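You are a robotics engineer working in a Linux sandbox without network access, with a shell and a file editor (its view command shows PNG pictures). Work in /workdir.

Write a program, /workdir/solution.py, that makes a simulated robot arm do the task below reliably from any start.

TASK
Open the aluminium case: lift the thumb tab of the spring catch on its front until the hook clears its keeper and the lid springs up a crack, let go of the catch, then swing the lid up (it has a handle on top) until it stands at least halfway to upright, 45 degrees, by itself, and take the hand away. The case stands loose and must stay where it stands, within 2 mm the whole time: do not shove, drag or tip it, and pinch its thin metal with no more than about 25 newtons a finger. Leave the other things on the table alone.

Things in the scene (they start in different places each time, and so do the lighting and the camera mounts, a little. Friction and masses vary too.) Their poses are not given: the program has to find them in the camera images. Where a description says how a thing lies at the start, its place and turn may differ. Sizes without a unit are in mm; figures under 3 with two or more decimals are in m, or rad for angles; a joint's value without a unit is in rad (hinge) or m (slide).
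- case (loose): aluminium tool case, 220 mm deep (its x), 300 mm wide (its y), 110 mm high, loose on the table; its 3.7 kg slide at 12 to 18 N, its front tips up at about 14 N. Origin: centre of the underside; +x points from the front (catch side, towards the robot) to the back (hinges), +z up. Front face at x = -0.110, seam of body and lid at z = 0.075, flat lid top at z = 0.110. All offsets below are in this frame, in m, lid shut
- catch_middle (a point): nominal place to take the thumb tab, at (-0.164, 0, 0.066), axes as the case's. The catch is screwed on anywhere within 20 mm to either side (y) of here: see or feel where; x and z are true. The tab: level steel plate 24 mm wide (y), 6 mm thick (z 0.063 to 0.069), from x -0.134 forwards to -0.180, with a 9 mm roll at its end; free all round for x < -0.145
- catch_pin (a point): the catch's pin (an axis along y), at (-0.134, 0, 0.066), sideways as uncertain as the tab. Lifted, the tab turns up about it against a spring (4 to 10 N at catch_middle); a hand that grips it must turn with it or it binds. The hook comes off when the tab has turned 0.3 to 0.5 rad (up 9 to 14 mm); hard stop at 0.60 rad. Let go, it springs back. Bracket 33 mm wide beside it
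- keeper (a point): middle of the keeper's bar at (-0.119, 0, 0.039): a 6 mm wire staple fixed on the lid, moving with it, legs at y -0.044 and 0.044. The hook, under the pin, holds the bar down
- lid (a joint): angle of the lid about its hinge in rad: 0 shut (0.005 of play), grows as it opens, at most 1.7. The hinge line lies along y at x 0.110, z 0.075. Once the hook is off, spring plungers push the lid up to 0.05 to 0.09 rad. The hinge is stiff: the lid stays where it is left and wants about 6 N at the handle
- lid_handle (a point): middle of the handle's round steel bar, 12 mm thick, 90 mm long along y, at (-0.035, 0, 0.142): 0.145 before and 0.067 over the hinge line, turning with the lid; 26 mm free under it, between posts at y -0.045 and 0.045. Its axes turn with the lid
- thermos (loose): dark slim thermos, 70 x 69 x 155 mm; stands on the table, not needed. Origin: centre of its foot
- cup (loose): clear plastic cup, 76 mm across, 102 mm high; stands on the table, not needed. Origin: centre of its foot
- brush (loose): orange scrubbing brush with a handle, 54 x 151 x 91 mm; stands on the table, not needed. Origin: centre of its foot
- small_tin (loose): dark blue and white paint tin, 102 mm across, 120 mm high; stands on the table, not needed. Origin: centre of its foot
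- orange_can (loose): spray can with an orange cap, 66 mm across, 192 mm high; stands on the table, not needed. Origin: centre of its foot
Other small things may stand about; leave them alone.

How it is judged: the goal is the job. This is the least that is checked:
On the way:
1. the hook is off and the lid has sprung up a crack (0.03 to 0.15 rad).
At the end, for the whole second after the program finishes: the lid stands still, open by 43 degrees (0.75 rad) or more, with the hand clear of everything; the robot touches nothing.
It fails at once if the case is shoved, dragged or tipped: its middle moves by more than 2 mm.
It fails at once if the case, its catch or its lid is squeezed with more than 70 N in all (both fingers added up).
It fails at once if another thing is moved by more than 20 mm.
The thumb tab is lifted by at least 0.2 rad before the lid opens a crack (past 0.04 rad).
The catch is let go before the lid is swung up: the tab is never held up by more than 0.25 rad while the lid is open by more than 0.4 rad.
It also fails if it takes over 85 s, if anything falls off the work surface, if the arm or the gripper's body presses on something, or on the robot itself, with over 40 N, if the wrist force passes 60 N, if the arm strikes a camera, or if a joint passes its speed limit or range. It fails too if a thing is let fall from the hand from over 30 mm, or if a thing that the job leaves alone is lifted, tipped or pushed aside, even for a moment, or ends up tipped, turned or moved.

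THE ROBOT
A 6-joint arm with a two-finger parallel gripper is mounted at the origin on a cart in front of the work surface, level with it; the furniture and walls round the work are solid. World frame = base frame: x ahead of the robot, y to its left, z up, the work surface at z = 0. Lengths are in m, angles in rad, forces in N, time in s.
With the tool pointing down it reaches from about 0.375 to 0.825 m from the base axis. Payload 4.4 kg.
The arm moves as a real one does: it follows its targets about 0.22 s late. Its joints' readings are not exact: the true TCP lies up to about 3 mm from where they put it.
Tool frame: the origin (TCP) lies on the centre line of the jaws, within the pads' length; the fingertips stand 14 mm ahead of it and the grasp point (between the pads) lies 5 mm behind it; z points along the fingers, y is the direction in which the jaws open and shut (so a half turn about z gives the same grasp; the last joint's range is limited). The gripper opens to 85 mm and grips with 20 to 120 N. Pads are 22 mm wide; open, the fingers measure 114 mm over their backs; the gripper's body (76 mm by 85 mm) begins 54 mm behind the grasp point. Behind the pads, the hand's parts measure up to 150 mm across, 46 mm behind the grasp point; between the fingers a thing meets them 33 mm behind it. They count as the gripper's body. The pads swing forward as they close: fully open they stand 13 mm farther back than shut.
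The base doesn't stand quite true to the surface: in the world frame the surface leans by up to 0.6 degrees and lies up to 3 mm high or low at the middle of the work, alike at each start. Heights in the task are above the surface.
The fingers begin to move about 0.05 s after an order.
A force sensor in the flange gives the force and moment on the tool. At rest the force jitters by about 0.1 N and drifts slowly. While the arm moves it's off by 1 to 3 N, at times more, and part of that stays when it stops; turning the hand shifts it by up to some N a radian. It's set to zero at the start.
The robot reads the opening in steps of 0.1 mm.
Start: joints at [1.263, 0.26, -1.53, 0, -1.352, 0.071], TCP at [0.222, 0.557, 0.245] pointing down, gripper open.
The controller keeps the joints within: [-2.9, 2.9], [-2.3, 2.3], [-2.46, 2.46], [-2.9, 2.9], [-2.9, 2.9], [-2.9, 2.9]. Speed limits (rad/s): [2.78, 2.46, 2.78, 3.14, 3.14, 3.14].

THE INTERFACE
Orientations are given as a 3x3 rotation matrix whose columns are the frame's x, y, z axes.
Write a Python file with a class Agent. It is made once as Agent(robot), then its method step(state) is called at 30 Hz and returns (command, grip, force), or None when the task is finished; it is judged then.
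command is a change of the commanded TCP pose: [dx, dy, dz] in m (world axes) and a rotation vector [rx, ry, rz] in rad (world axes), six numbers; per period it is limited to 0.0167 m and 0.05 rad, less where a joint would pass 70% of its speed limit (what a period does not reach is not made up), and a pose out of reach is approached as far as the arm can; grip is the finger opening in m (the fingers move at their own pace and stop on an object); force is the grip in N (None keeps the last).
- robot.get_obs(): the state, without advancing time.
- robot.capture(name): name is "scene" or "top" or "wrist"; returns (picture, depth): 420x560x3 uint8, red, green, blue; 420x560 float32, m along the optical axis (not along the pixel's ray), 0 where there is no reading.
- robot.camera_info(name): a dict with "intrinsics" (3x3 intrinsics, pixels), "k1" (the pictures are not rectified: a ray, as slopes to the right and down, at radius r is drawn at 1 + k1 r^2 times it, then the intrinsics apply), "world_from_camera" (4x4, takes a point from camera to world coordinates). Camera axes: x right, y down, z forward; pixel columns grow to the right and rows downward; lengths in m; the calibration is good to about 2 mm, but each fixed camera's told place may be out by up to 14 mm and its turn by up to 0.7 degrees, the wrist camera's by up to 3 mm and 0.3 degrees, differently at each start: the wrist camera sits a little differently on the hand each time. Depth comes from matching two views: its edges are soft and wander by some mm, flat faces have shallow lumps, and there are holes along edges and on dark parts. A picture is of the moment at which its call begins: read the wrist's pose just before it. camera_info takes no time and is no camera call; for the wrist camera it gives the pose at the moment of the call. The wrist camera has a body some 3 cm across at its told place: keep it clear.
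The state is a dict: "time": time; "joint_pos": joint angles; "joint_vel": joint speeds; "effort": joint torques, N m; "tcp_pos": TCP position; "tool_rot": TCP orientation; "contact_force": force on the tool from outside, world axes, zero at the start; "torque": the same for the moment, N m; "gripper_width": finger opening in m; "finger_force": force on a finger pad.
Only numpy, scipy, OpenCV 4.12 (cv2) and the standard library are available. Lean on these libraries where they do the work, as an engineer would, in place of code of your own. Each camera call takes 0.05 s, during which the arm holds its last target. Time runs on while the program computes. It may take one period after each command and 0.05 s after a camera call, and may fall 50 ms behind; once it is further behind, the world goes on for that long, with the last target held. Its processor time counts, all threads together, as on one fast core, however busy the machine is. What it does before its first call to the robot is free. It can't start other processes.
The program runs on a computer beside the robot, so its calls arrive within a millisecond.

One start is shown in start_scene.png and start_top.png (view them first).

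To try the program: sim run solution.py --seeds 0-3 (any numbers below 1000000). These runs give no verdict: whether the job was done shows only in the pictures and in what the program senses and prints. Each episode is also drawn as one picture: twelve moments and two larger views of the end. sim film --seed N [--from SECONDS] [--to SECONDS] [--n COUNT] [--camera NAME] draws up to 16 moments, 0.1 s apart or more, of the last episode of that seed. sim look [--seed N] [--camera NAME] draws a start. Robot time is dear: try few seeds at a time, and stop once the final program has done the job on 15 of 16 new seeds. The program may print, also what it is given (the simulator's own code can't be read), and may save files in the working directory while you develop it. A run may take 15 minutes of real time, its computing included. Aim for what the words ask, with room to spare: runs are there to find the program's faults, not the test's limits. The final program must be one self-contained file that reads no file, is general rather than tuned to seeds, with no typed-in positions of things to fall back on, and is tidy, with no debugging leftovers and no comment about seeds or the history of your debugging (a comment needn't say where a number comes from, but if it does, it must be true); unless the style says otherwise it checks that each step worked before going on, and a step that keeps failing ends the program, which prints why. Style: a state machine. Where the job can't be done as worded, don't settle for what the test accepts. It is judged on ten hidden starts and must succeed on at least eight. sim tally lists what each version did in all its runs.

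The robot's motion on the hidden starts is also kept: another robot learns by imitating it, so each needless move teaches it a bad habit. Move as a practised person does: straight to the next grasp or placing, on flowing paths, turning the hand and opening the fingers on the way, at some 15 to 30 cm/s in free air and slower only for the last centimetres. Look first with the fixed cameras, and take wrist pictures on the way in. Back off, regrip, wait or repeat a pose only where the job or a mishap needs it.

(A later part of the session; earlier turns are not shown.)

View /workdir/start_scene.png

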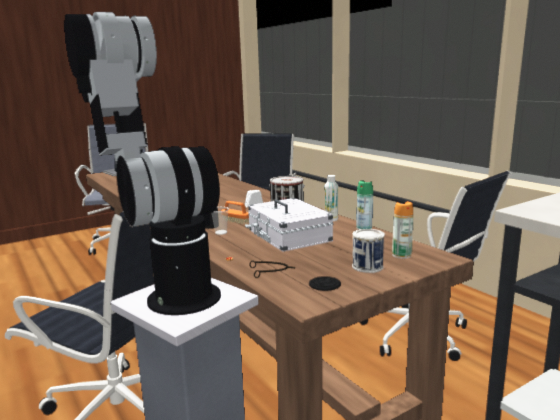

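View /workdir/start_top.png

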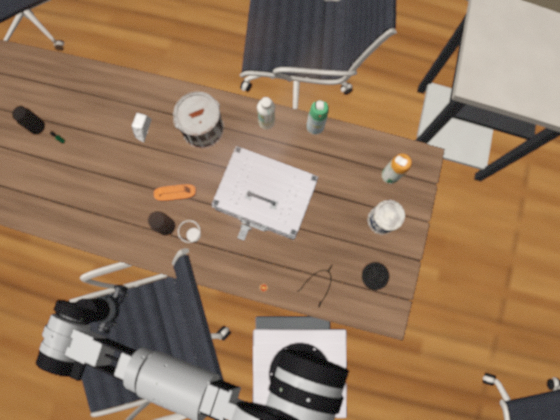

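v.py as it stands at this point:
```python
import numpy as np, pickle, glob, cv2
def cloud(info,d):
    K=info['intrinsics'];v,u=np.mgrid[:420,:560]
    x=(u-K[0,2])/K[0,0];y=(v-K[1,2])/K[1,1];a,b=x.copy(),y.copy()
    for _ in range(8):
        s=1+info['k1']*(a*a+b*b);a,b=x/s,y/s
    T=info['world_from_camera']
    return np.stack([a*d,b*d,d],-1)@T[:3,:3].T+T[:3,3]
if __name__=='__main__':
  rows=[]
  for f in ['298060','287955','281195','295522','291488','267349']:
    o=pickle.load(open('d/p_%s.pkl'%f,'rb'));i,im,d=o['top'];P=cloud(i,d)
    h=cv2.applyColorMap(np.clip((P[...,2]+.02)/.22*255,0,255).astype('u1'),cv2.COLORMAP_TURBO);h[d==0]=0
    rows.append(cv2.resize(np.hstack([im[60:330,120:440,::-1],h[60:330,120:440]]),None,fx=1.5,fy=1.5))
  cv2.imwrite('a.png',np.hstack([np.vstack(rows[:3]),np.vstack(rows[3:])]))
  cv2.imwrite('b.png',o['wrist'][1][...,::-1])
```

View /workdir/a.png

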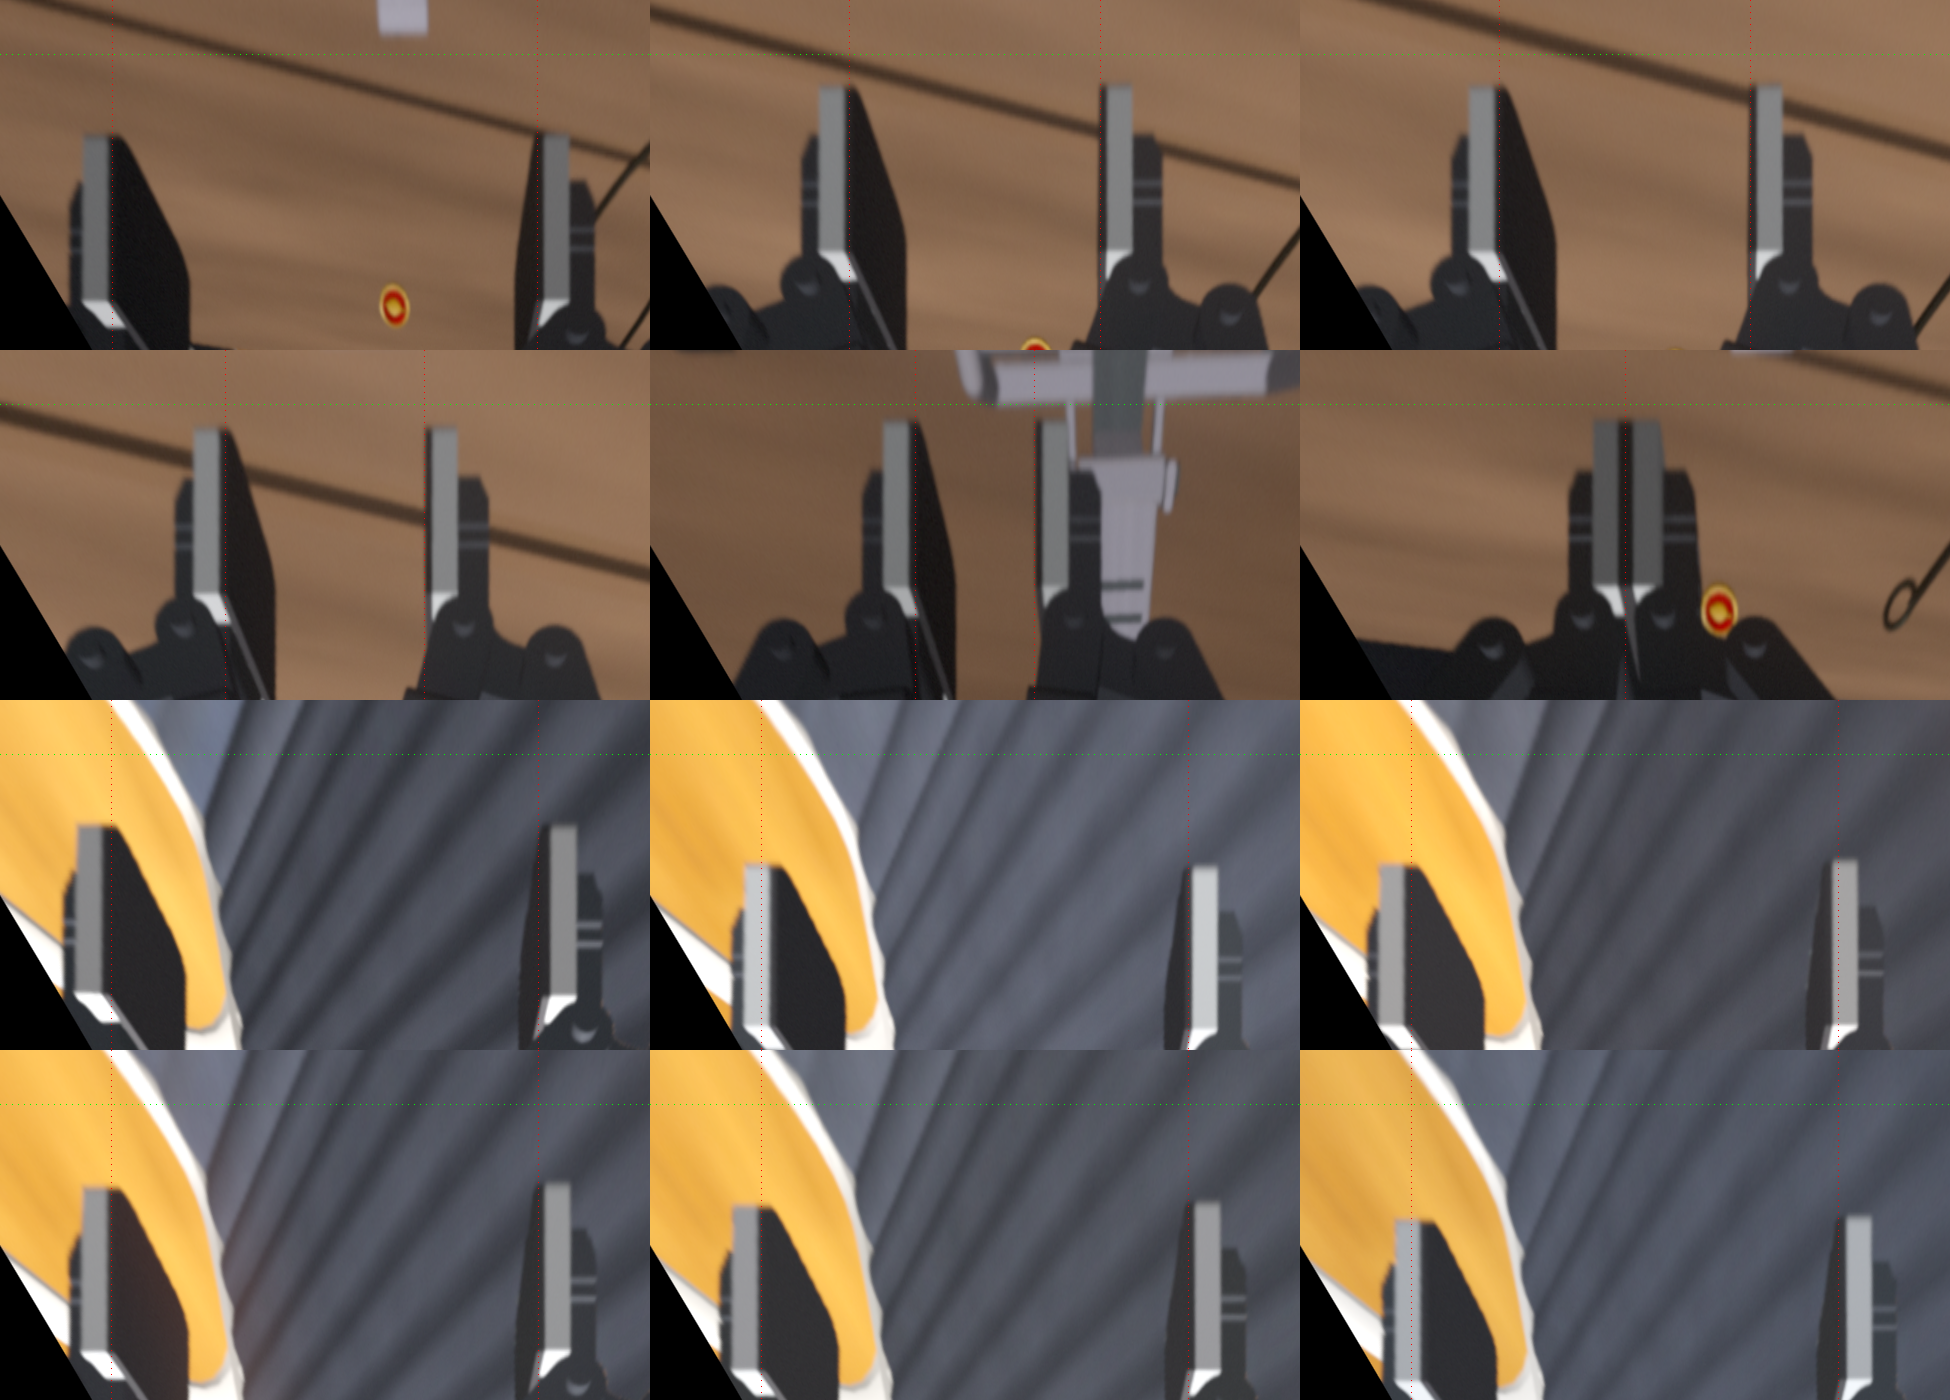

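```bash
cd /workdir; cat > v5.py <<'E'
from v import *
np.set_printoptions(precision=4,suppress=True,linewidth=200)
log,pics,o,a=pickle.load(open(glob.glob('d/q_*')[0],'rb'))
R=np.array([l[0]['tool_rot'] for l in log]);F=np.array([l[0]['contact_force'] for l in log])
A=np.concatenate([R,np.tile(np.eye(3),(len(R),1,1))],2)
for n in (150,420,len(R)):
    x=np.linalg.lstsq(A[:n].reshape(-1,6),F[:n].ravel(),rcond=None)[0];e=F-A@x;print(x,e.std(0),e[-20:].mean(0))
print(np.array([e[k:k+30].mean(0) for k in range(0,len(e),30)]).T.round(1))
C=np.array([[np.cos(a),-np.sin(a),0],[np.sin(a),np.cos(a),0],[0,0,1]])
for st,i,im,d in pics:
    P=cloud(i,d);L=(P[d>0]-o)@C
    lid=L[(abs(L[:,0])<.09)&(abs(L[:,1])<.13)&(abs(L[:,2]-.11)<.008)];tab=L[(abs(L[:,0]+.16)<.03)&(abs(L[:,1])<.05)&(abs(L[:,2]-.069)<.006)];h=L[(abs(L[:,0]+.03)<.03)&(abs(L[:,1])<.07)&(abs(L[:,2]-.146)<.008)]
    print(np.linalg.lstsq(np.c_[lid[:,:2]-[-.08,0],np.ones(len(lid))],lid[:,2],rcond=None)[0], np.median(tab,0) if len(tab) else 0,np.percentile(tab[:,0],1) if len(tab) else 0,np.median(h,0) if len(h) else 0,d[d>0].min())
    T=(P[d>0]-st['tcp_pos'])@st['tool_rot'];w=st['gripper_width']/2
    f=T[(abs(abs(T[:,1])-w-.004)<.002)&(abs(T[:,2]+.01)<.008)&(abs(T[:,0])<.02)];print('   pad',np.median(f,0))
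E
python3 v5.py
```

```text
[-2.3869 -1.5796  0.1352  2.8338  2.2837  0.173 ] [0.7889 0.5634 0.5543] [ 1.5157 -0.1744 -0.5339]
[-2.1121 -1.6736 -1.581   2.767   1.9757 -1.5689] [0.5902 0.5777 0.5368] [ 0.4241 -0.0745 -0.0744]
[-2.2246 -1.8354 -2.068   2.9775  1.7897 -2.0291] [0.5748 0.5654 0.5351] [-0.0015  0.2298 -0.0785]
[[-0.   0.2 -0.3  0.3  0.3  0.2  0.2  0.6 -0.  -0.3 -0.3 -0.1 -0.4 -0.4  0.2 -0.5  0.2  0.4 -0.2  0.1]
 [ 0.2  0.2  0.2  0.4  0.1  0.1 -0.3  0.1 -0.3 -0.5  0.  -0.   0.1  0.2 -0.3 -0.2 -0.  -0.  -0.   0.3]
 [-0.2 -0.1  0.2 -0.   0.1  0.1  0.2  0.1  0.1  0.2 -0.2 -0.5  0.1 -0.1  0.1 -0.2  0.1 -0.  -0.2  0.1]]
[-0.0049  0.0049  0.1071] [-0.1476 -0.0044  0.0654] -0.16522639214422694 [-0.025  -0.0092  0.1434] 0.08144362
   pad [ 0.0101 -0.0446 -0.0113]
[0.0064 0.0054 0.1072] [-0.148  -0.0048  0.0656] -0.16655421459403402 [-0.0292  0.0087  0.1397] 0.08094768
   pad [ 0.0101  0.0271 -0.0102]
[-0.0019  0.006   0.1075] [-0.1487 -0.0052  0.0658] -0.16714880399421586 0 0.082205884
   pad [ 0.01    0.0271 -0.0106]
[-0.0103  0.0059  0.1075] [-0.1488 -0.0053  0.0659] -0.16806274558262577 0 0.08241361
   pad [ 0.0101 -0.022  -0.0108]
[0.0022 0.0062 0.1074] [-0.1398 -0.0079  0.0657] -0.14982028859543275 [-0.0268 -0.0071  0.1438] 0.08303587
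   pad [ 0.0103 -0.014  -0.0105]
[0.0013 0.0035 0.1072] [-0.1487 -0.005   0.0653] -0.16710316737760458 [-0.025  -0.0076  0.144 ] 0.08339987
   pad [ 0.01    0.0021 -0.0109]
[-0.0053  0.0014  0.1074] [-0.1453 -0.0047  0.0649] -0.1632649299144056 [-0.0226  0.0104  0.1436] 0.08296545
   pad [ 0.0099  0.022  -0.0105]
[-0.0065 -0.0019  0.1074] [-0.1545 -0.003   0.065 ] -0.16433014807231786 [-0.0224 -0.0047  0.1426] 0.082567625
   pad [ 0.0102 -0.008  -0.011 ]
[-0.0077 -0.0023  0.108 ] [-0.1592 -0.0037  0.0661] -0.16913513710205666 [-0.0228 -0.0011  0.1429] 0.08313359
   pad [ 0.01   -0.008  -0.0108]
```

```bash
cd /workdir; cat > solution.py <<'E'
"""Open the aluminium case: lift the catch's tab, let it go, swing the lid up.

The top camera finds the case; wrist pictures taken on the way in refine that.
Tab and handle are each pinched lightly and carried along their arcs, the hand
turning with them and yielding to any force across the arc.
"""
from collections import Counter, deque

import cv2
import numpy as np
from scipy.interpolate import CubicHermiteSpline
from scipy.ndimage import gaussian_filter1d
from scipy.spatial.transform import Rotation

DT = 1 / 30
X, Y, Z = np.eye(3)
STILL = np.zeros(3)

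# The case, in its own frame, lid shut.
CASE_DEPTH, CASE_WIDTH, LID_TOP = 0.220, 0.300, 0.110
HINGE = np.array([0.110, 0.0, 0.075])
HANDLE = np.array([-0.035, 0.0, 0.142])
BAR_WIDTH = 0.012
PIN = np.array([-0.134, 0.0, 0.066])
TAB_GRASP = np.array([-0.171, 0.0, 0.066])
TAB_WIDTH, TAB_TOP = 0.024, 0.069

# The hand, in the tool frame.
PAD_SIDE = 0.011            # x of the pads' side that faces the wrist camera
PAD_RUBBER = 0.0013         # dark facing on each pad
STRIP_WIDTH, STRIP_LENGTH = 0.005, 0.033    # the pad's grey side
TAB_OPENING, BAR_OPENING = 0.040, 0.032
TIP_AT_TAB_OPENING = 0.0126
PINCH = np.array([0.0, 0.0, 0.004])         # where tab and bar are held
GRIP_FORCE = 20.0

# The arm: the wrist must stay within this range of the shoulder.
SHOULDER = np.array([0.0, 0.0, 0.345])
WRIST_TO_TCP = 0.351
REACH = (0.340, 0.860)

# The job.
CRUISE = 0.28               # m/s in free air
TAB_TURN, TAB_RATE = 0.62, 0.35
LID_GOAL, LID_RATE = 0.96, 0.35
LID_CRACKED, LID_OPEN = 0.035, 0.82
MAX_TILT_AT_TAB = 0.22      # any further forward, hand and camera come near the lid
FORCE_LIMIT = 11.5
DEADBAND, YIELD_GAIN = 1.0, 0.0006          # N, m/s per N
MAX_TRIES = 3


def pitch(angle):
    return Rotation.from_rotvec(angle * Y).as_matrix()


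def yaw(angle):
    return Rotation.from_rotvec(angle * Z).as_matrix()


def unit(vector):
    return vector / np.linalg.norm(vector)


ACROSS_TAB = np.diag([1.0, -1.0, -1.0])     # pointing down, jaws along the case's y
ACROSS_BAR = yaw(np.pi / 2) @ ACROSS_TAB    # pointing down, jaws along the case's x


class Frame:
    """A rigid pose in the world."""

    def __init__(self, pos, rot):
        self.pos, self.rot = np.array(pos, float), np.array(rot, float)

    def world(self, points):
        return np.asarray(points) @ self.rot.T + self.pos

    def local(self, points):
        return (points - self.pos) @ self.rot

    def moved(self, shift, turn=np.eye(3)):
        """This frame shifted and turned along its own axes."""
        return Frame(self.world(shift), self.rot @ turn)


def eased(distance, rate, ramp=0.5):
    """One value a period from 0 to `distance`, with a soft start and stop."""
    times = np.arange(DT / 2, abs(distance) / rate + ramp, DT)
    speeds = np.minimum(1.0, np.minimum(times, times[::-1]) / ramp)
    return distance * np.cumsum(speeds) / speeds.sum()


def first_reachable(tilts, pose_at):
    """The first of `tilts` whose pose the arm reaches, else the last."""
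    for tilt in tilts:
        span = np.linalg.norm(pose_at(tilt).world(-WRIST_TO_TCP * Z) - SHOULDER)
        if REACH[0] < span < REACH[1]:
            return tilt
    return tilts[-1]


# ---------------------------------------------------------------- perception

class Picture:
    """A colour and depth picture, with the pose of the camera that took it."""

    def __init__(self, robot, name, camera_shift=STILL):
        state, info = robot.get_obs(), robot.camera_info(name)
        colour, self.depth = robot.capture(name)
        self.colour = colour.astype(np.float32)
        self.tool = Frame(state["tcp_pos"], state["tool_rot"])
        pose, matrix = np.asarray(info["world_from_camera"]), np.asarray(info["intrinsics"])
        self.camera = Frame(pose[:3, 3] + self.tool.rot @ camera_shift, pose[:3, :3])
        self.focal, self.centre, self.k1 = np.diag(matrix)[:2], matrix[:2, 2], info["k1"]

    def cloud(self, stride):
        """World points of every `stride`-th pixel, and which of them are valid."""
        depth = self.depth[::stride, ::stride]
        rows, cols = np.indices(depth.shape) * stride
        right = (cols - self.centre[0]) / self.focal[0]
        down = (rows - self.centre[1]) / self.focal[1]
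        drawn, stretch = right ** 2 + down ** 2, 1.0
        for _ in range(5):
            stretch = 1 + self.k1 * drawn / stretch ** 2
        points = np.stack([right / stretch * depth, down / stretch * depth, depth], -1)
        return self.camera.world(points), depth > 0

    def points_in(self, frame, stride=2):
        """What the wrist camera sees, without the hand, in `frame`."""
        cloud, valid = self.cloud(stride)
        points = cloud[valid]
        near = self.tool.local(points)
        hand = (abs(near[:, 0]) < 0.03) & (abs(near[:, 1]) < 0.08) & (near[:, 2] < 0.02)
        return frame.local(points[~hand])

    def colour_change(self, frame, along, across):
        """Colour gradient along a row of points, averaged over the offsets `across`."""
        seen = self.camera.local(frame.world(along[:, None] + across[None]))
        slopes = seen[..., :2] / seen[..., 2:]
        slopes *= 1 + self.k1 * (slopes ** 2).sum(-1, keepdims=True)
        pixels = (slopes * self.focal + self.centre).astype(np.float32)
        patch = cv2.remap(self.colour, pixels, None, cv2.INTER_LINEAR,
                          borderMode=cv2.BORDER_REPLICATE)
        return gaussian_filter1d(patch.mean(1), 3, axis=0, order=1)

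    def band_offset(self, frame, middle, axis, width, across, search, dark=False):
        """How far along `axis` from `middle` lies a band with edges `width` apart."""
        offsets = np.arange(-search, search, 0.0001)
        edges = []
        for side in (-1, 1):
            along = middle + np.outer(offsets + side * width / 2, axis)
            change = self.colour_change(frame, along, across)
            edges.append(np.maximum(side * change.sum(1), 0) if dark
                         else np.linalg.norm(change, axis=1))
        best = np.argmax(np.prod(gaussian_filter1d(edges, 5, axis=1), axis=0))
        near = abs(offsets - offsets[best]) < 0.0011
        return np.mean([offsets[np.argmax(edge * near)] for edge in edges])


def spread(axis, low, high):
    return np.outer(np.linspace(low, high, 15), axis)


def inside(points, middle, half_size):
    return points[(abs(points - middle) < half_size).all(1)]


def find_case(cloud, valid):
    """The case's frame from the top camera: the lid-sized rectangle at lid height."""
    level = valid & (abs(cloud[..., 2] - LID_TOP) < 0.035)
    mask = cv2.morphologyEx(level.astype(np.uint8), cv2.MORPH_CLOSE, np.ones((3, 3)))
    mask = cv2.morphologyEx(mask, cv2.MORPH_OPEN, np.ones((13, 13)))
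    count, labels = cv2.connectedComponents(mask)
    best, least = None, 0.06
    for label in range(1, count):
        points = cloud[(labels == label) & level][:, :2].astype(np.float32)
        centre, (depth, width), degrees = cv2.minAreaRect(points)
        if depth > width:
            depth, width, degrees = width, depth, degrees + 90
        misfit = abs(depth - CASE_DEPTH) + abs(width - CASE_WIDTH)
        if misfit < least:
            best, least = Frame([*centre, 0], yaw(np.radians(degrees))), misfit
    if best is not None and best.rot[:, 0] @ best.pos < 0:
        best = best.moved(STILL, yaw(np.pi))
    return best


def height_under_path(cloud, valid, start, end):
    """Top of the things below a straight path, leaving out the arm itself."""
    points = cloud[valid & (cloud[..., 2] > LID_TOP / 2) & (cloud[..., 2] < 0.30)]
    way = (end - start)[:2]
    points = Frame([*start[:2], 0], yaw(np.arctan2(way[1], way[0]))).local(points)
    below = (points[:, 0] > 0.14) & (points[:, 0] < np.hypot(*way)) & (abs(points[:, 1]) < 0.1)
    return np.percentile(points[below, 2], 98) if below.any() else 0.0


def camera_shift_from_pads(picture):
    """The correction of the wrist camera's place that shows the pads where they are."""
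    gap = TAB_OPENING + 2 * PAD_RUBBER
    middle = np.array([PAD_SIDE, 0, TIP_AT_TAB_OPENING - STRIP_LENGTH / 2])
    dy = picture.band_offset(picture.tool, middle, Y, gap, spread(Z, -0.010, 0.004),
                             0.006, dark=True)
    strip = spread(Y, gap / 2 + 0.001, gap / 2 + STRIP_WIDTH - 0.001)
    dz = picture.band_offset(picture.tool, middle + dy * Y, Z, STRIP_LENGTH,
                             np.vstack([strip, -strip]), 0.013)
    error = dy * Y + dz * Z
    ray = unit(middle - picture.tool.local(picture.camera.pos))
    return ray * (error @ ray) - error


def refine_case(picture, case):
    """The case's frame from the lid's top, its front edge and the handle, or None."""
    points = picture.points_in(case)
    top = inside(points, [0, 0, LID_TOP], [0.085, 0.12, 0.02])
    if len(top) < 1000:
        return None
    top = top[abs(top[:, 2] - np.median(top[:, 2])) < 0.004]
    slope_x, slope_y, height = np.linalg.lstsq(
        np.c_[top[:, :2], np.ones(len(top))], top[:, 2], rcond=None)[0]
    lean = Rotation.from_rotvec([slope_y, -slope_x, 0]).as_matrix()
    points = case.world(points)
    case = case.moved((height - LID_TOP) * Z, lean)

    top = inside(case.local(points), [-0.09, 0, LID_TOP], [0.07, 0.13, 0.004])
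    edge = []
    for y in np.r_[-0.12:-0.07:0.004, 0.07:0.12:0.004]:      # either side of the keeper
        column = top[abs(top[:, 1] - y) < 0.002, 0]
        if len(column):
            edge.append((column.min(), y))
    if len(edge) < 18:
        return None
    dx, dy, x, y = cv2.fitLine(np.float32(edge), cv2.DIST_L1, 0, 1e-5, 1e-4).ravel()
    case = case.moved((x - y * dx / dy) * X, yaw(-np.arctan(dx / dy))).moved(CASE_DEPTH / 2 * X)

    bar = inside(case.local(points), HANDLE, [0.012, 0.09, 0.010])
    if len(bar) < 50:
        return None
    return case.moved(np.percentile(bar[:, 1], [3, 97]).mean() * Y)


def find_tab(picture, case):
    """The case's frame, shifted sideways and in height onto the tab, or None."""
    middle = np.array([-0.164, 0, TAB_TOP])
    plate = inside(picture.points_in(case), middle, [0.011, 0.045, 0.007])
    if len(plate) < 30:
        return None
    _, y, z = np.median(plate, axis=0)
    catch = case.moved([0, y, z - TAB_TOP])
    dy = picture.band_offset(catch, middle, Y, TAB_WIDTH, spread(X, -0.010, 0.010), 0.004)
    return catch.moved(dy * Y)


def lid_angle(picture, case):
    """The angle about the hinge on which most of the lid's top agrees, or None."""
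    x, y, z = (picture.points_in(case, stride=4) - HINGE).T
    radius = np.hypot(x, z)
    on_lid = (abs(y) < 0.14) & (radius > 0.08) & (radius < 0.215) & (z > 0.02)
    if on_lid.sum() < 100:
        return None
    angles = (np.arctan2(z[on_lid], -x[on_lid])
              - np.arcsin((LID_TOP - HINGE[2]) / radius[on_lid]))
    counts, bins = np.histogram(angles, np.arange(-0.1, 1.8, 0.02))
    return np.median(angles[abs(angles - bins[np.argmax(counts)] - 0.01) < 0.03])


def handle_at(angle):
    return HINGE + pitch(angle) @ (HANDLE - HINGE)


def centre_on_bar(picture, case, angle):
    """The case's frame, shifted so that the handle lies where it is seen, or None."""
    bar = Frame(case.world(handle_at(angle)), case.rot @ pitch(angle))
    sight = bar.local(picture.camera.pos)
    bar = bar.moved(STILL, pitch(np.arctan2(sight[0], sight[2])))
    if len(inside(picture.points_in(bar), STILL, [0.010, 0.035, 0.012])) < 30:
        return None
    dx = picture.band_offset(bar, STILL, X, BAR_WIDTH, spread(Y, 0.005, 0.03), 0.006, dark=True)
    return Frame(case.pos + dx * bar.rot[:, 0], case.rot)


# ------------------------------------------------------------- state machine

class Agent:
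    """Each state is a generator: it yields a target a period and returns the next state."""

    def __init__(self, robot):
        self.robot = robot
        self.obs = robot.get_obs()
        self.target = Frame(self.obs["tcp_pos"], self.obs["tool_rot"])
        self.velocity = STILL
        self.opening = TAB_OPENING
        self.forces = deque(maxlen=8)
        self.force_zero = STILL
        self.give = STILL           # how far the hand has yielded, world axes
        self.camera_shift = STILL
        self.case = self.catch = None
        self.clear_height = 0.0
        self.tab_tilt = self.bar_tilt = self.lid = 0.0
        self.failures = Counter()
        self.state = self.locate()

    def step(self, state):
        self.obs = state
        self.forces.append(np.array(state["contact_force"]))
        while self.state is not None:
            try:
                target = next(self.state)
            except StopIteration as ended:
                self.state = ended.value() if ended.value else None
                continue
            shift = target.pos - self.target.pos
            turn = Rotation.from_matrix(target.rot @ self.target.rot.T).as_rotvec()
            self.target, self.velocity = target, shift / DT
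            return np.r_[shift, turn], self.opening, GRIP_FORCE
        return None

    def retry(self, state, reason):
        """`state`, or None once the same thing has gone wrong too often."""
        self.failures[reason] += 1
        if self.failures[reason] >= MAX_TRIES:
            print(f"Giving up: {reason}.")
            return None
        print(f"Trying again: {reason}.")
        return state

    # Sensing and poses

    def look(self):
        return Picture(self.robot, "wrist", self.camera_shift)

    def force(self):
        return np.mean(list(self.forces)[-3:], axis=0) - self.force_zero

    def holds(self, width):
        return abs(self.obs["gripper_width"] - width) < 0.004 and self.obs["finger_force"] > 5

    def tab_pose(self, tilt, angle=0.0):
        """The tool holding the tab turned by `angle`, having taken it at `tilt`."""
        point = PIN + pitch(angle) @ (TAB_GRASP - PIN)
        turn = pitch(min(tilt + angle, MAX_TILT_AT_TAB)) @ ACROSS_TAB
        return self.catch.moved(point, turn).moved(-PINCH)

    def bar_pose(self, tilt, angle):
        """The tool holding the handle, at `tilt` to the lid, the lid open by `angle`."""
        return self.case.moved(handle_at(angle), pitch(tilt + angle) @ ACROSS_BAR).moved(-PINCH)

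    # Motions

    def move(self, goal, duration, exit_velocity=STILL):
        """Flow from the present target and velocity to `goal`."""
        start = self.target
        turn = Rotation.from_matrix(goal.rot @ start.rot.T).as_rotvec()
        path = CubicHermiteSpline([0, duration],
                                  [np.r_[start.pos, STILL], np.r_[goal.pos, turn]],
                                  [np.r_[self.velocity, STILL], np.r_[exit_velocity, STILL]])
        for row in path(np.linspace(0, duration, round(duration / DT) + 1)[1:]):
            yield Frame(row[:3], Rotation.from_rotvec(row[3:]).as_matrix() @ start.rot)

    def time_to(self, goal, speed, least):
        turn = Rotation.from_matrix(goal.rot @ self.target.rot.T).magnitude()
        return max(np.linalg.norm(goal.pos - self.target.pos) / speed, turn / 0.95, least)

    def yielding(self, pose, driven=STILL):
        """`pose`, giving way to the force on the hand except along `driven`."""
        force = self.force()
        force = force - driven * (force @ driven)
        size = np.linalg.norm(force)
        if size > DEADBAND:
            self.give = self.give + force / size * (size - DEADBAND) * YIELD_GAIN * DT
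        return Frame(pose.pos + self.give, pose.rot)

    def pinch(self, width):
        """Close gently on a part `width` thick; returns whether it is held."""
        pose = self.target
        self.opening = width + 0.008
        for _ in range(30):
            error = abs(pose.local(self.obs["tcp_pos"]))
            if error[1] < 0.0006 and error.max() < 0.0012:
                break
            yield pose
        self.force_zero, self.give = np.mean(self.forces, axis=0), STILL
        for opening in np.linspace(width + 0.007, width - 0.002, 14):
            self.opening = opening
            yield self.yielding(pose)
        self.opening = 0.0
        for _ in range(6):
            yield self.yielding(pose)
        return self.holds(width)

    def release(self, opening):
        self.opening = opening
        for _ in range(20):
            yield self.target
            if self.obs["gripper_width"] > opening - 0.012:
                break

    def back_off(self, opening):
        yield from self.release(opening)
        yield from self.move(self.target.moved(-0.07 * Z), 0.8)

    # States

    def locate(self):
        cloud, valid = Picture(self.robot, "top").cloud(stride=1)
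        self.case = find_case(cloud, valid)
        if self.case is None:
            yield self.target
            return self.retry(self.locate, "the top camera does not show the case")
        self.clear_height = 0.075 + height_under_path(
            cloud, valid, self.target.pos, self.case.world(PIN))
        return self.travel

    def travel(self):
        """Rise over what is in the way and sweep on to above the catch."""
        start = self.target
        view = self.case.moved([-0.16, 0, 0.25], pitch(-0.25) @ ACROSS_TAB)
        way = (view.pos - start.pos) * [1, 1, 0]
        duration = np.linalg.norm(way) / CRUISE + 0.7
        height = max(self.clear_height, view.pos[2] + 0.05)
        over = [np.r_[(start.pos + share * way)[:2], height] for share in (0.2, 0.8)]
        path = CubicHermiteSpline([0, 0.75, duration - 0.75, duration],
                                  [start.pos, *over, view.pos],
                                  [STILL, CRUISE * unit(way), CRUISE * unit(way), -0.13 * Z])
        for count, pose in enumerate(self.move(view, duration), 1):
            yield Frame(path(count * DT), pose.rot)
        return self.survey

    def survey(self):
        """Calibrate the wrist camera on the pads, then measure case and tab."""
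        picture = Picture(self.robot, "wrist")
        self.camera_shift = camera_shift_from_pads(picture)
        picture.camera.pos += picture.tool.rot @ self.camera_shift
        case = refine_case(picture, self.case)
        catch = case and find_tab(picture, case)
        if catch is None:
            yield from self.move(self.target.moved(-0.04 * Z), 0.8)
            return self.retry(self.survey, "the wrist camera does not show lid, handle and tab")
        self.case, self.catch = case, catch
        self.tab_tilt = first_reachable(np.arange(-0.36, 0.0, 0.01), self.tab_pose)
        return self.take_tab

    def take_tab(self):
        grasp = self.tab_pose(self.tab_tilt)
        above = Frame(grasp.pos + 0.035 * Z, grasp.rot)
        yield from self.move(above, self.time_to(above, 0.15, 0.6), -0.07 * Z)
        self.catch = find_tab(self.look(), self.case) or self.catch
        yield from self.move(self.tab_pose(self.tab_tilt), 0.8)
        if (yield from self.pinch(TAB_WIDTH)):
            return self.lift_tab
        yield from self.back_off(TAB_OPENING)
        return self.retry(self.take_tab, "the fingers did not close on the tab")

    def lift_tab(self):
        """Turn the tab about its pin until the lid is seen to have sprung."""
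        angles = np.r_[eased(TAB_TURN, TAB_RATE), np.full(15, TAB_TURN)]
        for count, angle in enumerate(angles):
            driven = self.catch.rot @ pitch(angle) @ Z
            yield self.yielding(self.tab_pose(self.tab_tilt, angle), driven)
            stop = np.linalg.norm(self.force()) > FORCE_LIMIT or not self.holds(TAB_WIDTH)
            if stop or (angle > 0.38 and count % 3 == 0):
                self.lid = lid_angle(self.look(), self.case) or 0.0
                if self.lid > LID_CRACKED:
                    return self.leave_tab
            if stop:
                break
        yield from self.back_off(TAB_OPENING)
        return self.retry(self.take_tab, "the lid did not spring up")

    def leave_tab(self):
        """Let go of the tab and rise in front of the lid."""
        yield from self.release(TAB_OPENING)
        self.bar_tilt = first_reachable(np.arange(-0.45, -0.75, -0.01),
                                        lambda tilt: self.bar_pose(tilt, LID_GOAL))
        start = self.target
        above = self.bar_pose(self.bar_tilt, self.lid).moved(-0.05 * Z)
        duration = self.time_to(above, 0.15, 1.0)
        corner = self.case.world([-0.155, self.case.local(start.pos)[1] / 2, 0.185])
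        path = CubicHermiteSpline([0, duration / 2, duration],
                                  [start.pos, corner, above.pos],
                                  [STILL, self.case.rot @ [0.08, 0, 0.13], 0.05 * above.rot[:, 2]])
        for count, pose in enumerate(self.move(above, duration), 1):
            yield Frame(path(count * DT), pose.rot)
        return self.take_handle

    def take_handle(self):
        near = self.bar_pose(self.bar_tilt, self.lid).moved(-0.035 * Z)
        yield from self.move(near, self.time_to(near, 0.06, 0.25), 0.06 * near.rot[:, 2])
        picture = self.look()
        angle = lid_angle(picture, self.case)
        case = None if angle is None else centre_on_bar(picture, self.case, angle)
        if case is None or angle < LID_CRACKED:
            yield from self.back_off(BAR_OPENING)
            return self.retry(self.take_handle, "the handle is not seen on a sprung lid")
        self.case, self.lid, self.opening = case, angle, BAR_OPENING
        yield from self.move(self.bar_pose(self.bar_tilt, self.lid), 0.8)
        if (yield from self.pinch(BAR_WIDTH)):
            return self.swing_lid
        yield from self.back_off(BAR_OPENING)
        return self.retry(self.take_handle, "the fingers did not close on the handle")

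    def swing_lid(self):
        angles = np.r_[self.lid + eased(LID_GOAL - self.lid, LID_RATE), np.full(5, LID_GOAL)]
        for angle in angles:
            driven = self.case.rot @ unit(np.cross(Y, handle_at(angle) - HINGE))
            yield self.yielding(self.bar_pose(self.bar_tilt, angle), driven)
            if np.linalg.norm(self.force()) > FORCE_LIMIT or not self.holds(BAR_WIDTH):
                break
        self.lid = angle
        return self.withdraw

    def withdraw(self):
        """Let go and draw the hand off, righting it a little to stay within reach."""
        yield from self.release(BAR_OPENING)
        away = Frame(self.target.world(-0.075 * Z),
                     self.bar_pose(self.bar_tilt - 0.2, self.lid).rot)
        yield from self.move(away, 0.7)
        for _ in range(7):
            yield away
        return self.check_lid

    def check_lid(self):
        angle = lid_angle(self.look(), self.case)
        yield self.target
        if angle is None:
            return self.retry(self.check_lid, "the wrist camera does not show the lid")
        self.lid = angle
        if angle < LID_OPEN:
            return self.retry(self.take_handle, "the lid does not stand far enough open")
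        print(f"The lid stands open by {np.degrees(angle):.0f} degrees.")
        return None
E
cat > dbg_tail.py <<'E'

import pickle
_P=Picture; PICS=[]
class Picture(_P):
    def __init__(s,*a,**k):
        super().__init__(*a,**k); PICS.append(s)
_A=Agent
class Agent(_A):
    LOG=[]
    def step(s,st):
        c=super().step(st)
        name=s.state.__name__ if s.state else 'end'
        C=s.case.rot
        s.LOG.append((name,np.r_[st['time'],s.case.local(st['tcp_pos'])*1e3,(s.target.pos-st['tcp_pos'])@C*1e3,s.force()@C,s.give@C*1e3,st['gripper_width']*1e3,st['finger_force'],s.lid,st['joint_pos'][2],np.arcsin(-(C.T@st['tool_rot'])[0,2])]))
        if c is None:
            np.set_printoptions(precision=3,suppress=True,linewidth=200)
            k=int(PICS[0].camera.pos[0]*1e6)
            print(k,'case',s.case.pos,round(np.arctan2(C[1,0],C[0,0]),2),'shift',s.camera_shift*1e3,'catch',s.case.local(s.catch.pos)*1e3,'tilts %.2f %.2f'%(s.tab_tilt,s.bar_tilt))
            for n in ('take_tab','lift_tab','take_handle','swing_lid'):
                a=np.array([r for m,r in s.LOG if m==n])
                if not len(a): continue
                if n[:4]=='take': a=a[-19:]
                print(' ',n,'Fmax',abs(a[:,7:10]).max(0).round(1),'|F| %.1f'%np.linalg.norm(a[:,7:10],axis=1).max(),'give',a[-1,10:13].round(1),'ff %.1f lid %.3f turn %.2f'%(a[:,14].max(),a[-1,15],a[-1,17]-a[0,17]))
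            Picture(s.robot,'top')
            pickle.dump((s.LOG,[(p.colour.astype('u1'),p.camera.pos,p.camera.rot) for p in PICS]),open('d/r_%d.pkl'%k,'wb'))
        return c
E
cat > run.sh <<'E'
cat solution.py dbg_tail.py > dbg.py; sim run dbg.py --seeds $1
E
cat > show.py <<'E'
import pickle,sys
L,P=pickle.load(open('d/r_%s.pkl'%sys.argv[1],'rb'))
for n,r in L[::int(sys.argv[4])]:
    if float(sys.argv[2])<r[0]<float(sys.argv[3]):print('%-11s %5.2f p %6.1f %5.1f %5.1f e %5.1f %5.1f %5.1f F %5.1f %5.1f %5.1f g %4.1f %4.1f %4.1f w %4.1f %4.1f lid %.3f q3 %.2f t %.2f'%(n,*r))
E
sh run.sh 4; python3 show.py 291488 3.5 30 3
```

```text
seed 4: ran (14.38 s)
  peaks (forces smoothed over 0.04 s; joint_speed as a share of its limit): {'wrist_N': 14.85, 'joint_speed': 0.22}
  printed:
    Trying again: the lid did not spring up.
    Trying again: the lid did not spring up.
    Giving up: the lid did not spring up.
    291488 case [ 0.598  0.064 -0.003] -0.12 shift [1.378 0.385 0.868] catch [ 0.     3.1   -0.137] tilts -0.31 0.00
      take_tab Fmax [ 2.2  2.6 14.1] |F| 14.2 give [-0.2 -0.2  1.2] ff 20.7 lid 0.002 turn 0.00
      lift_tab Fmax [ 2.7  5.2 14.2] |F| 15.1 give [-0.2 -0.2  1.2] ff 20.7 lid 0.002 turn -0.01
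seed 4 drawn, picture: /workdir/pics/film_8_4.png
1 run
take_tab     3.60 p -172.2   2.7 127.6 e  -0.1   0.9 -26.2 F   0.8   4.5  -0.2 g  0.0  0.0  0.0 w 39.9  0.0 lid 0.000 q3 -2.40 t -0.30
take_tab     3.75 p -173.3   1.3 110.2 e   1.1   2.2 -15.9 F  -0.0   4.0  -0.7 g  0.0  0.0  0.0 w 39.9  0.0 lid 0.000 q3 -2.43 t -0.30
take_tab     3.85 p -172.7   1.6 103.6 e   0.5   1.8 -15.6 F  -0.1   4.2  -0.5 g  0.0  0.0  0.0 w 39.9  0.0 lid 0.000 q3 -2.43 t -0.31
take_tab     3.95 p -171.3   2.7  98.6 e  -0.9   0.6 -16.3 F  -0.5   4.0  -0.9 g  0.0  0.0  0.0 w 39.9  0.0 lid 0.000 q3 -2.44 t -0.31
take_tab     4.05 p -171.1   3.6  92.8 e  -1.2  -0.3 -15.1 F   0.3   3.9  -0.8 g  0.0  0.0  0.0 w 39.9  0.0 lid 0.000 q3 -2.44 t -0.31
take_tab     4.15 p -171.7   3.6  86.4 e  -0.5  -0.4 -12.4 F  -0.3   3.4  -0.8 g  0.0  0.0  0.0 w 39.9  0.0 lid 0.000 q3 -2.45 t -0.31
take_tab     4.25 p -172.3   3.3  80.5 e   0.1  -0.2  -9.1 F   0.5   3.5  -0.7 g  0.0  0.0  0.0 w 39.9  0.0 lid 0.000 q3 -2.45 t -0.31
take_tab     4.35 p -172.6   3.3  76.1 e   0.4  -0.1  -6.1 F   0.2   3.5  -1.3 g  0.0  0.0  0.0 w 39.9  0.0 lid 0.000 q3 -2.45 t -0.31
take_tab     4.45 p -172.6   3.3  73.1 e   0.3  -0.2  -3.5 F  -0.2   4.1  -0.7 g  0.0  0.0  0.0 w 39.9  0.0 lid 0.000 q3 -2.45 t -0.31
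take_tab     4.55 p -172.5   3.5  71.4 e   0.2  -0.3  -1.8 F  -0.1   4.0  -1.0 g  0.0  0.0  0.0 w 34.1  0.0 lid 0.000 q3 -2.46 t -0.31
take_tab     4.65 p -172.3   3.6  70.8 e   0.1  -0.5  -1.2 F   0.0   0.1   0.0 g  0.0  0.0  0.0 w 32.0  0.0 lid 0.000 q3 -2.46 t -0.31
take_tab     4.75 p -172.0   3.8  70.8 e  -0.2  -0.7  -1.2 F   0.2  -0.1   0.0 g  0.0  0.0  0.0 w 30.6  0.0 lid 0.000 q3 -2.46 t -0.31
take_tab     4.85 p -171.9   3.9  70.8 e  -0.3  -0.7  -1.2 F   0.2  -0.2   0.5 g  0.0  0.0  0.0 w 28.5  0.0 lid 0.000 q3 -2.46 t -0.31
take_tab     4.95 p -171.9   3.9  70.8 e  -0.3  -0.8  -1.2 F   0.3  -0.1   0.4 g  0.0  0.0  0.0 w 26.3  0.0 lid 0.000 q3 -2.46 t -0.31
take_tab     5.05 p -171.9   3.8  70.8 e  -0.3  -0.7  -1.1 F  -0.3  -2.1   1.1 g -0.0 -0.0  0.0 w 24.3  2.8 lid 0.000 q3 -2.46 t -0.31
take_tab     5.15 p -172.0   3.6  70.6 e  -0.4  -0.8  -0.6 F  -3.4  -7.2   8.3 g -0.1 -0.4  0.3 w 23.4 20.4 lid 0.000 q3 -2.46 t -0.31
take_tab     5.25 p -172.0   3.6  70.5 e  -0.5  -1.1   0.1 F  -2.6  -5.1  13.2 g -0.3 -0.7  1.0 w 23.4 20.7 lid 0.000 q3 -2.46 t -0.31
lift_tab     5.35 p -172.0   3.6  70.5 e  -0.6  -1.3   0.4 F  -2.5  -5.2  14.0 g -0.4 -0.9  1.2 w 23.4 20.7 lid 0.002 q3 -2.46 t -0.31
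lift_tab     5.50 p -172.0   3.6  70.5 e  -0.7  -1.3   0.8 F  -0.6  -1.0   4.9 g -0.4 -0.9  1.2 w 29.4  0.0 lid 0.002 q3 -2.46 t -0.31
lift_tab     5.60 p -172.1   3.6  70.5 e  -2.1  -1.3   5.4 F   0.3   0.3   0.1 g -0.4 -0.9  1.2 w 39.9  0.0 lid 0.002 q3 -2.46 t -0.31
lift_tab     5.70 p -172.0   3.6  70.8 e  -5.0  -1.3  13.8 F   0.5   0.3   0.0 g -0.4 -0.9  1.2 w 39.9  0.0 lid 0.002 q3 -2.46 t -0.31
lift_tab     5.80 p -174.7   1.3  72.4 e  -5.9   0.9  23.5 F   0.4  -0.1  -0.4 g -0.4 -0.9  1.2 w 39.9  0.0 lid 0.002 q3 -2.46 t -0.31
lift_tab     5.90 p -177.5  -0.2  78.8 e  -7.1   2.5  29.6 F   0.3  -0.6  -0.7 g -0.4 -0.9  1.2 w 39.9  0.0 lid 0.002 q3 -2.46 t -0.30
lift_tab     6.00 p -179.2   0.5  90.8 e  -9.2   1.8  29.5 F   0.3  -0.6  -1.0 g -0.4 -0.9  1.2 w 39.9  0.0 lid 0.002 q3 -2.46 t -0.31
lift_tab     6.10 p -181.5   1.6 104.4 e -10.1   0.7  25.7 F   0.6  -0.2  -0.7 g -0.4 -0.9  1.2 w 39.9  0.0 lid 0.002 q3 -2.46 t -0.31
lift_tab     6.20 p -184.7   2.0 116.8 e  -8.8   0.3  19.4 F   0.4   0.4  -0.4 g -0.4 -0.9  1.2 w 39.9  0.0 lid 0.002 q3 -2.46 t -0.32
take_tab     6.30 p -188.1   2.0 127.1 e  -5.7   0.3  10.6 F  -0.1  -0.7   0.2 g -0.4 -0.9  1.2 w 39.9  0.0 lid 0.002 q3 -2.46 t -0.32
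take_tab     6.40 p -191.2   1.9 133.7 e  -0.3   0.5   2.1 F  -0.3  -0.8   0.5 g -0.4 -0.9  1.2 w 39.9  0.0 lid 0.002 q3 -2.46 t -0.32
take_tab     6.50 p -193.2   1.7 135.7 e   6.2   0.9  -4.4 F  -0.3  -0.3  -0.4 g -0.4 -0.9  1.2 w 39.9  0.0 lid 0.002 q3 -2.46 t -0.31
take_tab     6.60 p -192.9   2.1 135.4 e  11.4   0.8 -10.6 F   0.1  -0.1   0.4 g -0.4 -0.9  1.2 w 39.9  0.0 lid 0.002 q3 -2.46 t -0.31
take_tab     6.70 p -190.5   3.3 133.2 e  14.1  -0.1 -16.0 F   0.2  -1.0   0.1 g -0.4 -0.9  1.2 w 39.9  0.0 lid 0.002 q3 -2.45 t -0.31
take_tab     6.80 p -184.9   4.8 127.9 e  11.9  -1.5 -18.4 F  -0.1   0.6   0.4 g -0.4 -0.9  1.2 w 39.9  0.0 lid 0.002 q3 -2.44 t -0.31
take_tab     6.90 p -180.6   4.4 119.1 e   8.6  -1.1 -16.8 F   0.7   0.0   0.3 g -0.4 -0.9  1.2 w 39.9  0.0 lid 0.002 q3 -2.43 t -0.30
take_tab     7.05 p -176.7   2.6 106.2 e   5.0   0.7 -10.8 F   0.8   0.1   0.2 g -0.4 -0.9  1.2 w 39.9  0.0 lid 0.002 q3 -2.43 t -0.30
take_tab     7.15 p -173.8   3.2 102.3 e   2.2   0.0 -13.3 F   0.3  -0.7  -0.4 g -0.4 -0.9  1.2 w 39.9  0.0 lid 0.002 q3 -2.43 t -0.30
take_tab     7.25 p -169.7   5.3 100.9 e  -1.8  -2.1 -17.6 F   0.4  -0.3   0.1 g -0.4 -0.9  1.2 w 39.9  0.0 lid 0.002 q3 -2.43 t -0.31
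take_tab     7.35 p -166.6   7.0  98.4 e  -5.1  -3.8 -20.0 F   0.7   0.1   0.7 g -0.4 -0.9  1.2 w 39.9  0.0 lid 0.002 q3 -2.43 t -0.32
take_tab     7.45 p -167.2   6.4  91.7 e  -4.7  -3.2 -17.3 F   0.1  -0.1   0.1 g -0.4 -0.9  1.2 w 39.9  0.0 lid 0.002 q3 -2.44 t -0.32
take_tab     7.55 p -170.0   4.5  83.2 e  -2.1  -1.4 -11.6 F  -0.5  -0.3   0.6 g -0.4 -0.9  1.2 w 39.9  0.0 lid 0.002 q3 -2.44 t -0.31
take_tab     7.65 p -171.8   3.4  76.7 e  -0.3  -0.3  -6.8 F  -0.1  -0.1  -0.2 g -0.4 -0.9  1.2 w 39.9  0.0 lid 0.002 q3 -2.45 t -0.31
take_tab     7.75 p -172.2   3.2  73.1 e  -0.1  -0.1  -3.5 F   0.4  -0.2  -0.2 g -0.4 -0.9  1.2 w 39.9  0.0 lid 0.002 q3 -2.45 t -0.31
take_tab     7.85 p -171.9   3.4  71.5 e  -0.3  -0.3  -2.0 F   1.1   0.1  -0.2 g -0.4 -0.9  1.2 w 34.1  0.0 lid 0.002 q3 -2.45 t -0.31
take_tab     7.95 p -171.6   3.6  71.1 e  -0.6  -0.5  -1.5 F   1.0   0.6  -0.0 g -0.4 -0.9  1.2 w 32.0  0.0 lid 0.002 q3 -2.45 t -0.31
take_tab     8.05 p -171.5   3.7  71.0 e  -0.7  -0.6  -1.4 F  -0.2   0.2   0.1 g  0.0  0.0  0.0 w 32.0  0.0 lid 0.002 q3 -2.45 t -0.31
take_tab     8.15 p -171.4   3.7  71.0 e  -0.8  -0.6  -1.4 F  -0.4   0.1  -0.0 g  0.0  0.0  0.0 w 29.9  0.0 lid 0.002 q3 -2.45 t -0.31
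take_tab     8.25 p -171.4   3.7  71.0 e  -0.8  -0.6  -1.4 F  -0.3   0.4  -0.2 g  0.0  0.0  0.0 w 27.7  0.0 lid 0.002 q3 -2.45 t -0.31
take_tab     8.35 p -171.4   3.7  70.9 e  -0.8  -0.6  -1.3 F  -0.4   0.5  -0.2 g  0.0  0.0  0.0 w 25.7  0.0 lid 0.002 q3 -2.45 t -0.31
take_tab     8.45 p -171.6   3.5  70.6 e  -0.6  -0.5  -1.0 F  -0.8  -1.8   1.6 g -0.0 -0.0  0.0 w 23.7  9.5 lid 0.002 q3 -2.45 t -0.31
take_tab     8.55 p -171.6   3.4  70.4 e  -0.7  -0.5  -0.4 F  -3.1  -1.6  11.3 g -0.2 -0.1  0.5 w 23.4 20.7 lid 0.002 q3 -2.45 t -0.31
take_tab     8.65 p -171.6   3.4  70.4 e  -0.9  -0.5   0.4 F  -2.5  -0.6  13.8 g -0.3 -0.2  1.2 w 23.4 20.7 lid 0.002 q3 -2.45 t -0.31
lift_tab     8.80 p -171.6   3.4  70.4 e  -0.9  -0.5   0.4 F  -2.6  -0.6  13.8 g -0.3 -0.2  1.2 w 23.4 20.7 lid 0.002 q3 -2.45 t -0.31
lift_tab     8.90 p -171.7   3.4  70.3 e  -1.3  -0.5   1.8 F  -0.2   0.0   0.3 g -0.3 -0.2  1.2 w 34.3  0.0 lid 0.002 q3 -2.45 t -0.31
lift_tab     9.00 p -171.7   3.4  70.3 e  -3.2  -0.5   7.9 F  -0.3  -0.6   0.1 g -0.3 -0.2  1.2 w 39.9  0.0 lid 0.002 q3 -2.45 t -0.31
lift_tab     9.10 p -172.2   2.8  70.8 e  -5.9   0.1  17.3 F   0.0  -0.3   0.4 g -0.3 -0.2  1.2 w 39.9  0.0 lid 0.002 q3 -2.45 t -0.31
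lift_tab     9.20 p -174.6   0.5  74.1 e  -7.2   2.4  25.9 F  -0.9  -0.4   0.5 g -0.3 -0.2  1.2 w 39.9  0.0 lid 0.002 q3 -2.46 t -0.31
lift_tab     9.30 p -177.5  -0.4  82.2 e  -8.4   3.3  30.2 F  -0.2  -1.2  -0.5 g -0.3 -0.2  1.2 w 39.9  0.0 lid 0.002 q3 -2.46 t -0.30
lift_tab     9.40 p -179.5   0.8  95.0 e -10.0   2.1  28.7 F  -0.8  -0.2   0.0 g -0.3 -0.2  1.2 w 39.9  0.0 lid 0.002 q3 -2.46 t -0.31
lift_tab     9.50 p -182.1   1.8 108.6 e -10.2   1.1  23.9 F  -0.7  -0.5  -0.4 g -0.3 -0.2  1.2 w 39.9  0.0 lid 0.002 q3 -2.46 t -0.31
lift_tab     9.60 p -185.4   2.0 120.6 e  -8.4   0.9  16.6 F  -0.8  -0.9   0.6 g -0.3 -0.2  1.2 w 39.9  0.0 lid 0.002 q3 -2.46 t -0.32
take_tab     9.70 p -188.8   2.0 129.7 e  -4.5   0.9   7.6 F  -0.3  -0.5   0.4 g -0.3 -0.2  1.2 w 39.9  0.0 lid 0.002 q3 -2.46 t -0.32
take_tab     9.80 p -191.7   2.1 134.9 e   1.6   0.8  -0.4 F  -0.7  -1.1   0.4 g -0.3 -0.2  1.2 w 39.9  0.0 lid 0.002 q3 -2.46 t -0.32
take_tab     9.90 p -193.2   2.0 135.5 e   8.1   1.1  -6.3 F  -0.8  -1.1   0.3 g -0.3 -0.2  1.2 w 39.9  0.0 lid 0.002 q3 -2.46 t -0.31
take_tab    10.00 p -192.7   2.4 134.5 e  13.1   0.8 -12.2 F  -0.7  -1.0   0.3 g -0.3 -0.2  1.2 w 39.9  0.0 lid 0.002 q3 -2.45 t -0.31
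take_tab    10.10 p -188.5   4.4 131.8 e  13.5  -1.1 -17.2 F  -1.7  -0.7   0.1 g -0.3 -0.2  1.2 w 39.9  0.0 lid 0.002 q3 -2.45 t -0.31
take_tab    10.20 p -183.1   5.0 125.3 e  10.7  -1.7 -18.3 F  -0.7  -0.0   1.0 g -0.3 -0.2  1.2 w 39.9  0.0 lid 0.002 q3 -2.44 t -0.31
take_tab    10.35 p -178.1   3.7 111.3 e   6.2  -0.5 -11.4 F  -0.9  -0.1  -0.1 g -0.3 -0.2  1.2 w 39.9  0.0 lid 0.002 q3 -2.43 t -0.30
take_tab    10.45 p -175.9   2.6 104.4 e   4.3   0.7 -11.2 F  -1.2  -0.5  -0.3 g -0.3 -0.2  1.2 w 39.9  0.0 lid 0.002 q3 -2.43 t -0.30
take_tab    10.55 p -172.4   3.9 101.7 e   0.9  -0.7 -14.7 F  -1.3  -0.6  -0.1 g -0.3 -0.2  1.2 w 39.9  0.0 lid 0.002 q3 -2.43 t -0.31
take_tab    10.65 p -168.5   5.9 100.3 e  -3.1  -2.8 -18.7 F  -1.0  -1.0  -0.2 g -0.3 -0.2  1.2 w 39.9  0.0 lid 0.002 q3 -2.43 t -0.32
take_tab    10.75 p -166.4   7.0  96.6 e  -5.4  -3.8 -19.6 F  -1.1  -0.9   0.3 g -0.3 -0.2  1.2 w 39.9  0.0 lid 0.002 q3 -2.43 t -0.32
take_tab    10.85 p -168.2   5.7  88.7 e  -3.8  -2.6 -15.4 F  -0.7  -0.6   0.1 g -0.3 -0.2  1.2 w 39.9  0.0 lid 0.002 q3 -2.44 t -0.32
take_tab    10.95 p -170.8   4.0  80.7 e  -1.3  -0.9  -9.7 F  -0.7  -0.2   0.0 g -0.3 -0.2  1.2 w 39.9  0.0 lid 0.002 q3 -2.45 t -0.31
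take_tab    11.05 p -172.1   3.2  75.2 e  -0.1  -0.1  -5.5 F  -0.6  -0.5   0.4 g -0.3 -0.2  1.2 w 39.9  0.0 lid 0.002 q3 -2.45 t -0.31
take_tab    11.15 p -172.1   3.3  72.5 e  -0.1  -0.2  -2.8 F  -1.1  -0.5   0.6 g -0.3 -0.2  1.2 w 39.9  0.0 lid 0.002 q3 -2.45 t -0.31
take_tab    11.25 p -171.8   3.4  71.4 e  -0.4  -0.3  -1.7 F  -1.0  -0.6   0.5 g -0.3 -0.2  1.2 w 32.3  0.0 lid 0.002 q3 -2.45 t -0.31
take_tab    11.35 p -171.6   3.6  71.1 e  -0.7  -0.5  -1.5 F  -1.4  -0.5   0.4 g -0.3 -0.2  1.2 w 32.0  0.0 lid 0.002 q3 -2.45 t -0.31
take_tab    11.45 p -171.4   3.7  71.1 e  -0.8  -0.6  -1.4 F  -0.4   0.5   0.3 g  0.0  0.0  0.0 w 31.4  0.0 lid 0.002 q3 -2.45 t -0.31
take_tab    11.55 p -171.4   3.7  71.1 e  -0.8  -0.6  -1.4 F   0.1   0.4   0.0 g  0.0  0.0  0.0 w 29.1  0.0 lid 0.002 q3 -2.45 t -0.31
take_tab    11.65 p -171.4   3.7  71.0 e  -0.8  -0.6  -1.4 F  -0.1   0.1  -0.0 g  0.0  0.0  0.0 w 27.1  0.0 lid 0.002 q3 -2.45 t -0.31
take_tab    11.75 p -171.5   3.7  70.9 e  -0.8  -0.6  -1.3 F   0.1   0.3   0.0 g  0.0  0.0  0.0 w 24.9  0.0 lid 0.002 q3 -2.45 t -0.31
take_tab    11.85 p -171.6   3.5  70.6 e  -0.7  -0.4  -0.9 F  -1.1  -2.6   5.0 g -0.0 -0.1  0.1 w 23.4 20.3 lid 0.002 q3 -2.45 t -0.31
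take_tab    11.95 p -171.6   3.4  70.5 e  -0.7  -0.5  -0.1 F  -2.0  -0.8  13.1 g -0.1 -0.2  0.7 w 23.4 20.7 lid 0.002 q3 -2.45 t -0.31
lift_tab    12.05 p -171.6   3.4  70.5 e  -0.8  -0.5   0.4 F  -1.8  -0.4  14.2 g -0.2 -0.2  1.2 w 23.4 20.7 lid 0.002 q3 -2.45 t -0.31
lift_tab    12.20 p -171.7   3.4  70.4 e  -0.7  -0.4   0.5 F  -0.9  -0.2   9.4 g -0.2 -0.2  1.2 w 24.8  0.0 lid 0.002 q3 -2.45 t -0.31
lift_tab    12.30 p -171.7   3.4  70.4 e  -1.7  -0.4   3.4 F   0.6   0.3   0.2 g -0.2 -0.2  1.2 w 38.9  0.0 lid 0.002 q3 -2.45 t -0.31
lift_tab    12.40 p -171.7   3.4  70.4 e  -4.1  -0.5  10.9 F   0.6   0.1   0.1 g -0.2 -0.2  1.2 w 39.9  0.0 lid 0.002 q3 -2.45 t -0.31
lift_tab    12.50 p -173.0   1.8  71.4 e  -6.2   1.1  20.6 F   0.6  -0.0  -0.5 g -0.2 -0.2  1.2 w 39.9  0.0 lid 0.002 q3 -2.45 t -0.31
lift_tab    12.60 p -175.3   0.2  76.5 e  -7.8   2.7  27.8 F   0.3  -0.1  -1.1 g -0.2 -0.2  1.2 w 39.9  0.0 lid 0.002 q3 -2.46 t -0.30
lift_tab    12.70 p -177.9   0.1  86.4 e  -9.1   2.8  30.1 F   0.7  -0.0  -0.6 g -0.2 -0.2  1.2 w 39.9  0.0 lid 0.002 q3 -2.46 t -0.31
lift_tab    12.80 p -180.1   1.3  99.8 e -10.3   1.6  27.4 F   0.6  -0.2  -1.2 g -0.2 -0.2  1.2 w 39.9  0.0 lid 0.002 q3 -2.46 t -0.31
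lift_tab    12.90 p -183.0   2.0 113.0 e  -9.9   0.9  21.7 F   0.7   0.0  -0.7 g -0.2 -0.2  1.2 w 39.9  0.0 lid 0.002 q3 -2.46 t -0.32
lift_tab    13.00 p -186.4   2.1 124.1 e  -7.4   0.8  13.5 F   0.5  -0.2  -0.0 g -0.2 -0.2  1.2 w 39.9  0.0 lid 0.002 q3 -2.46 t -0.32
```

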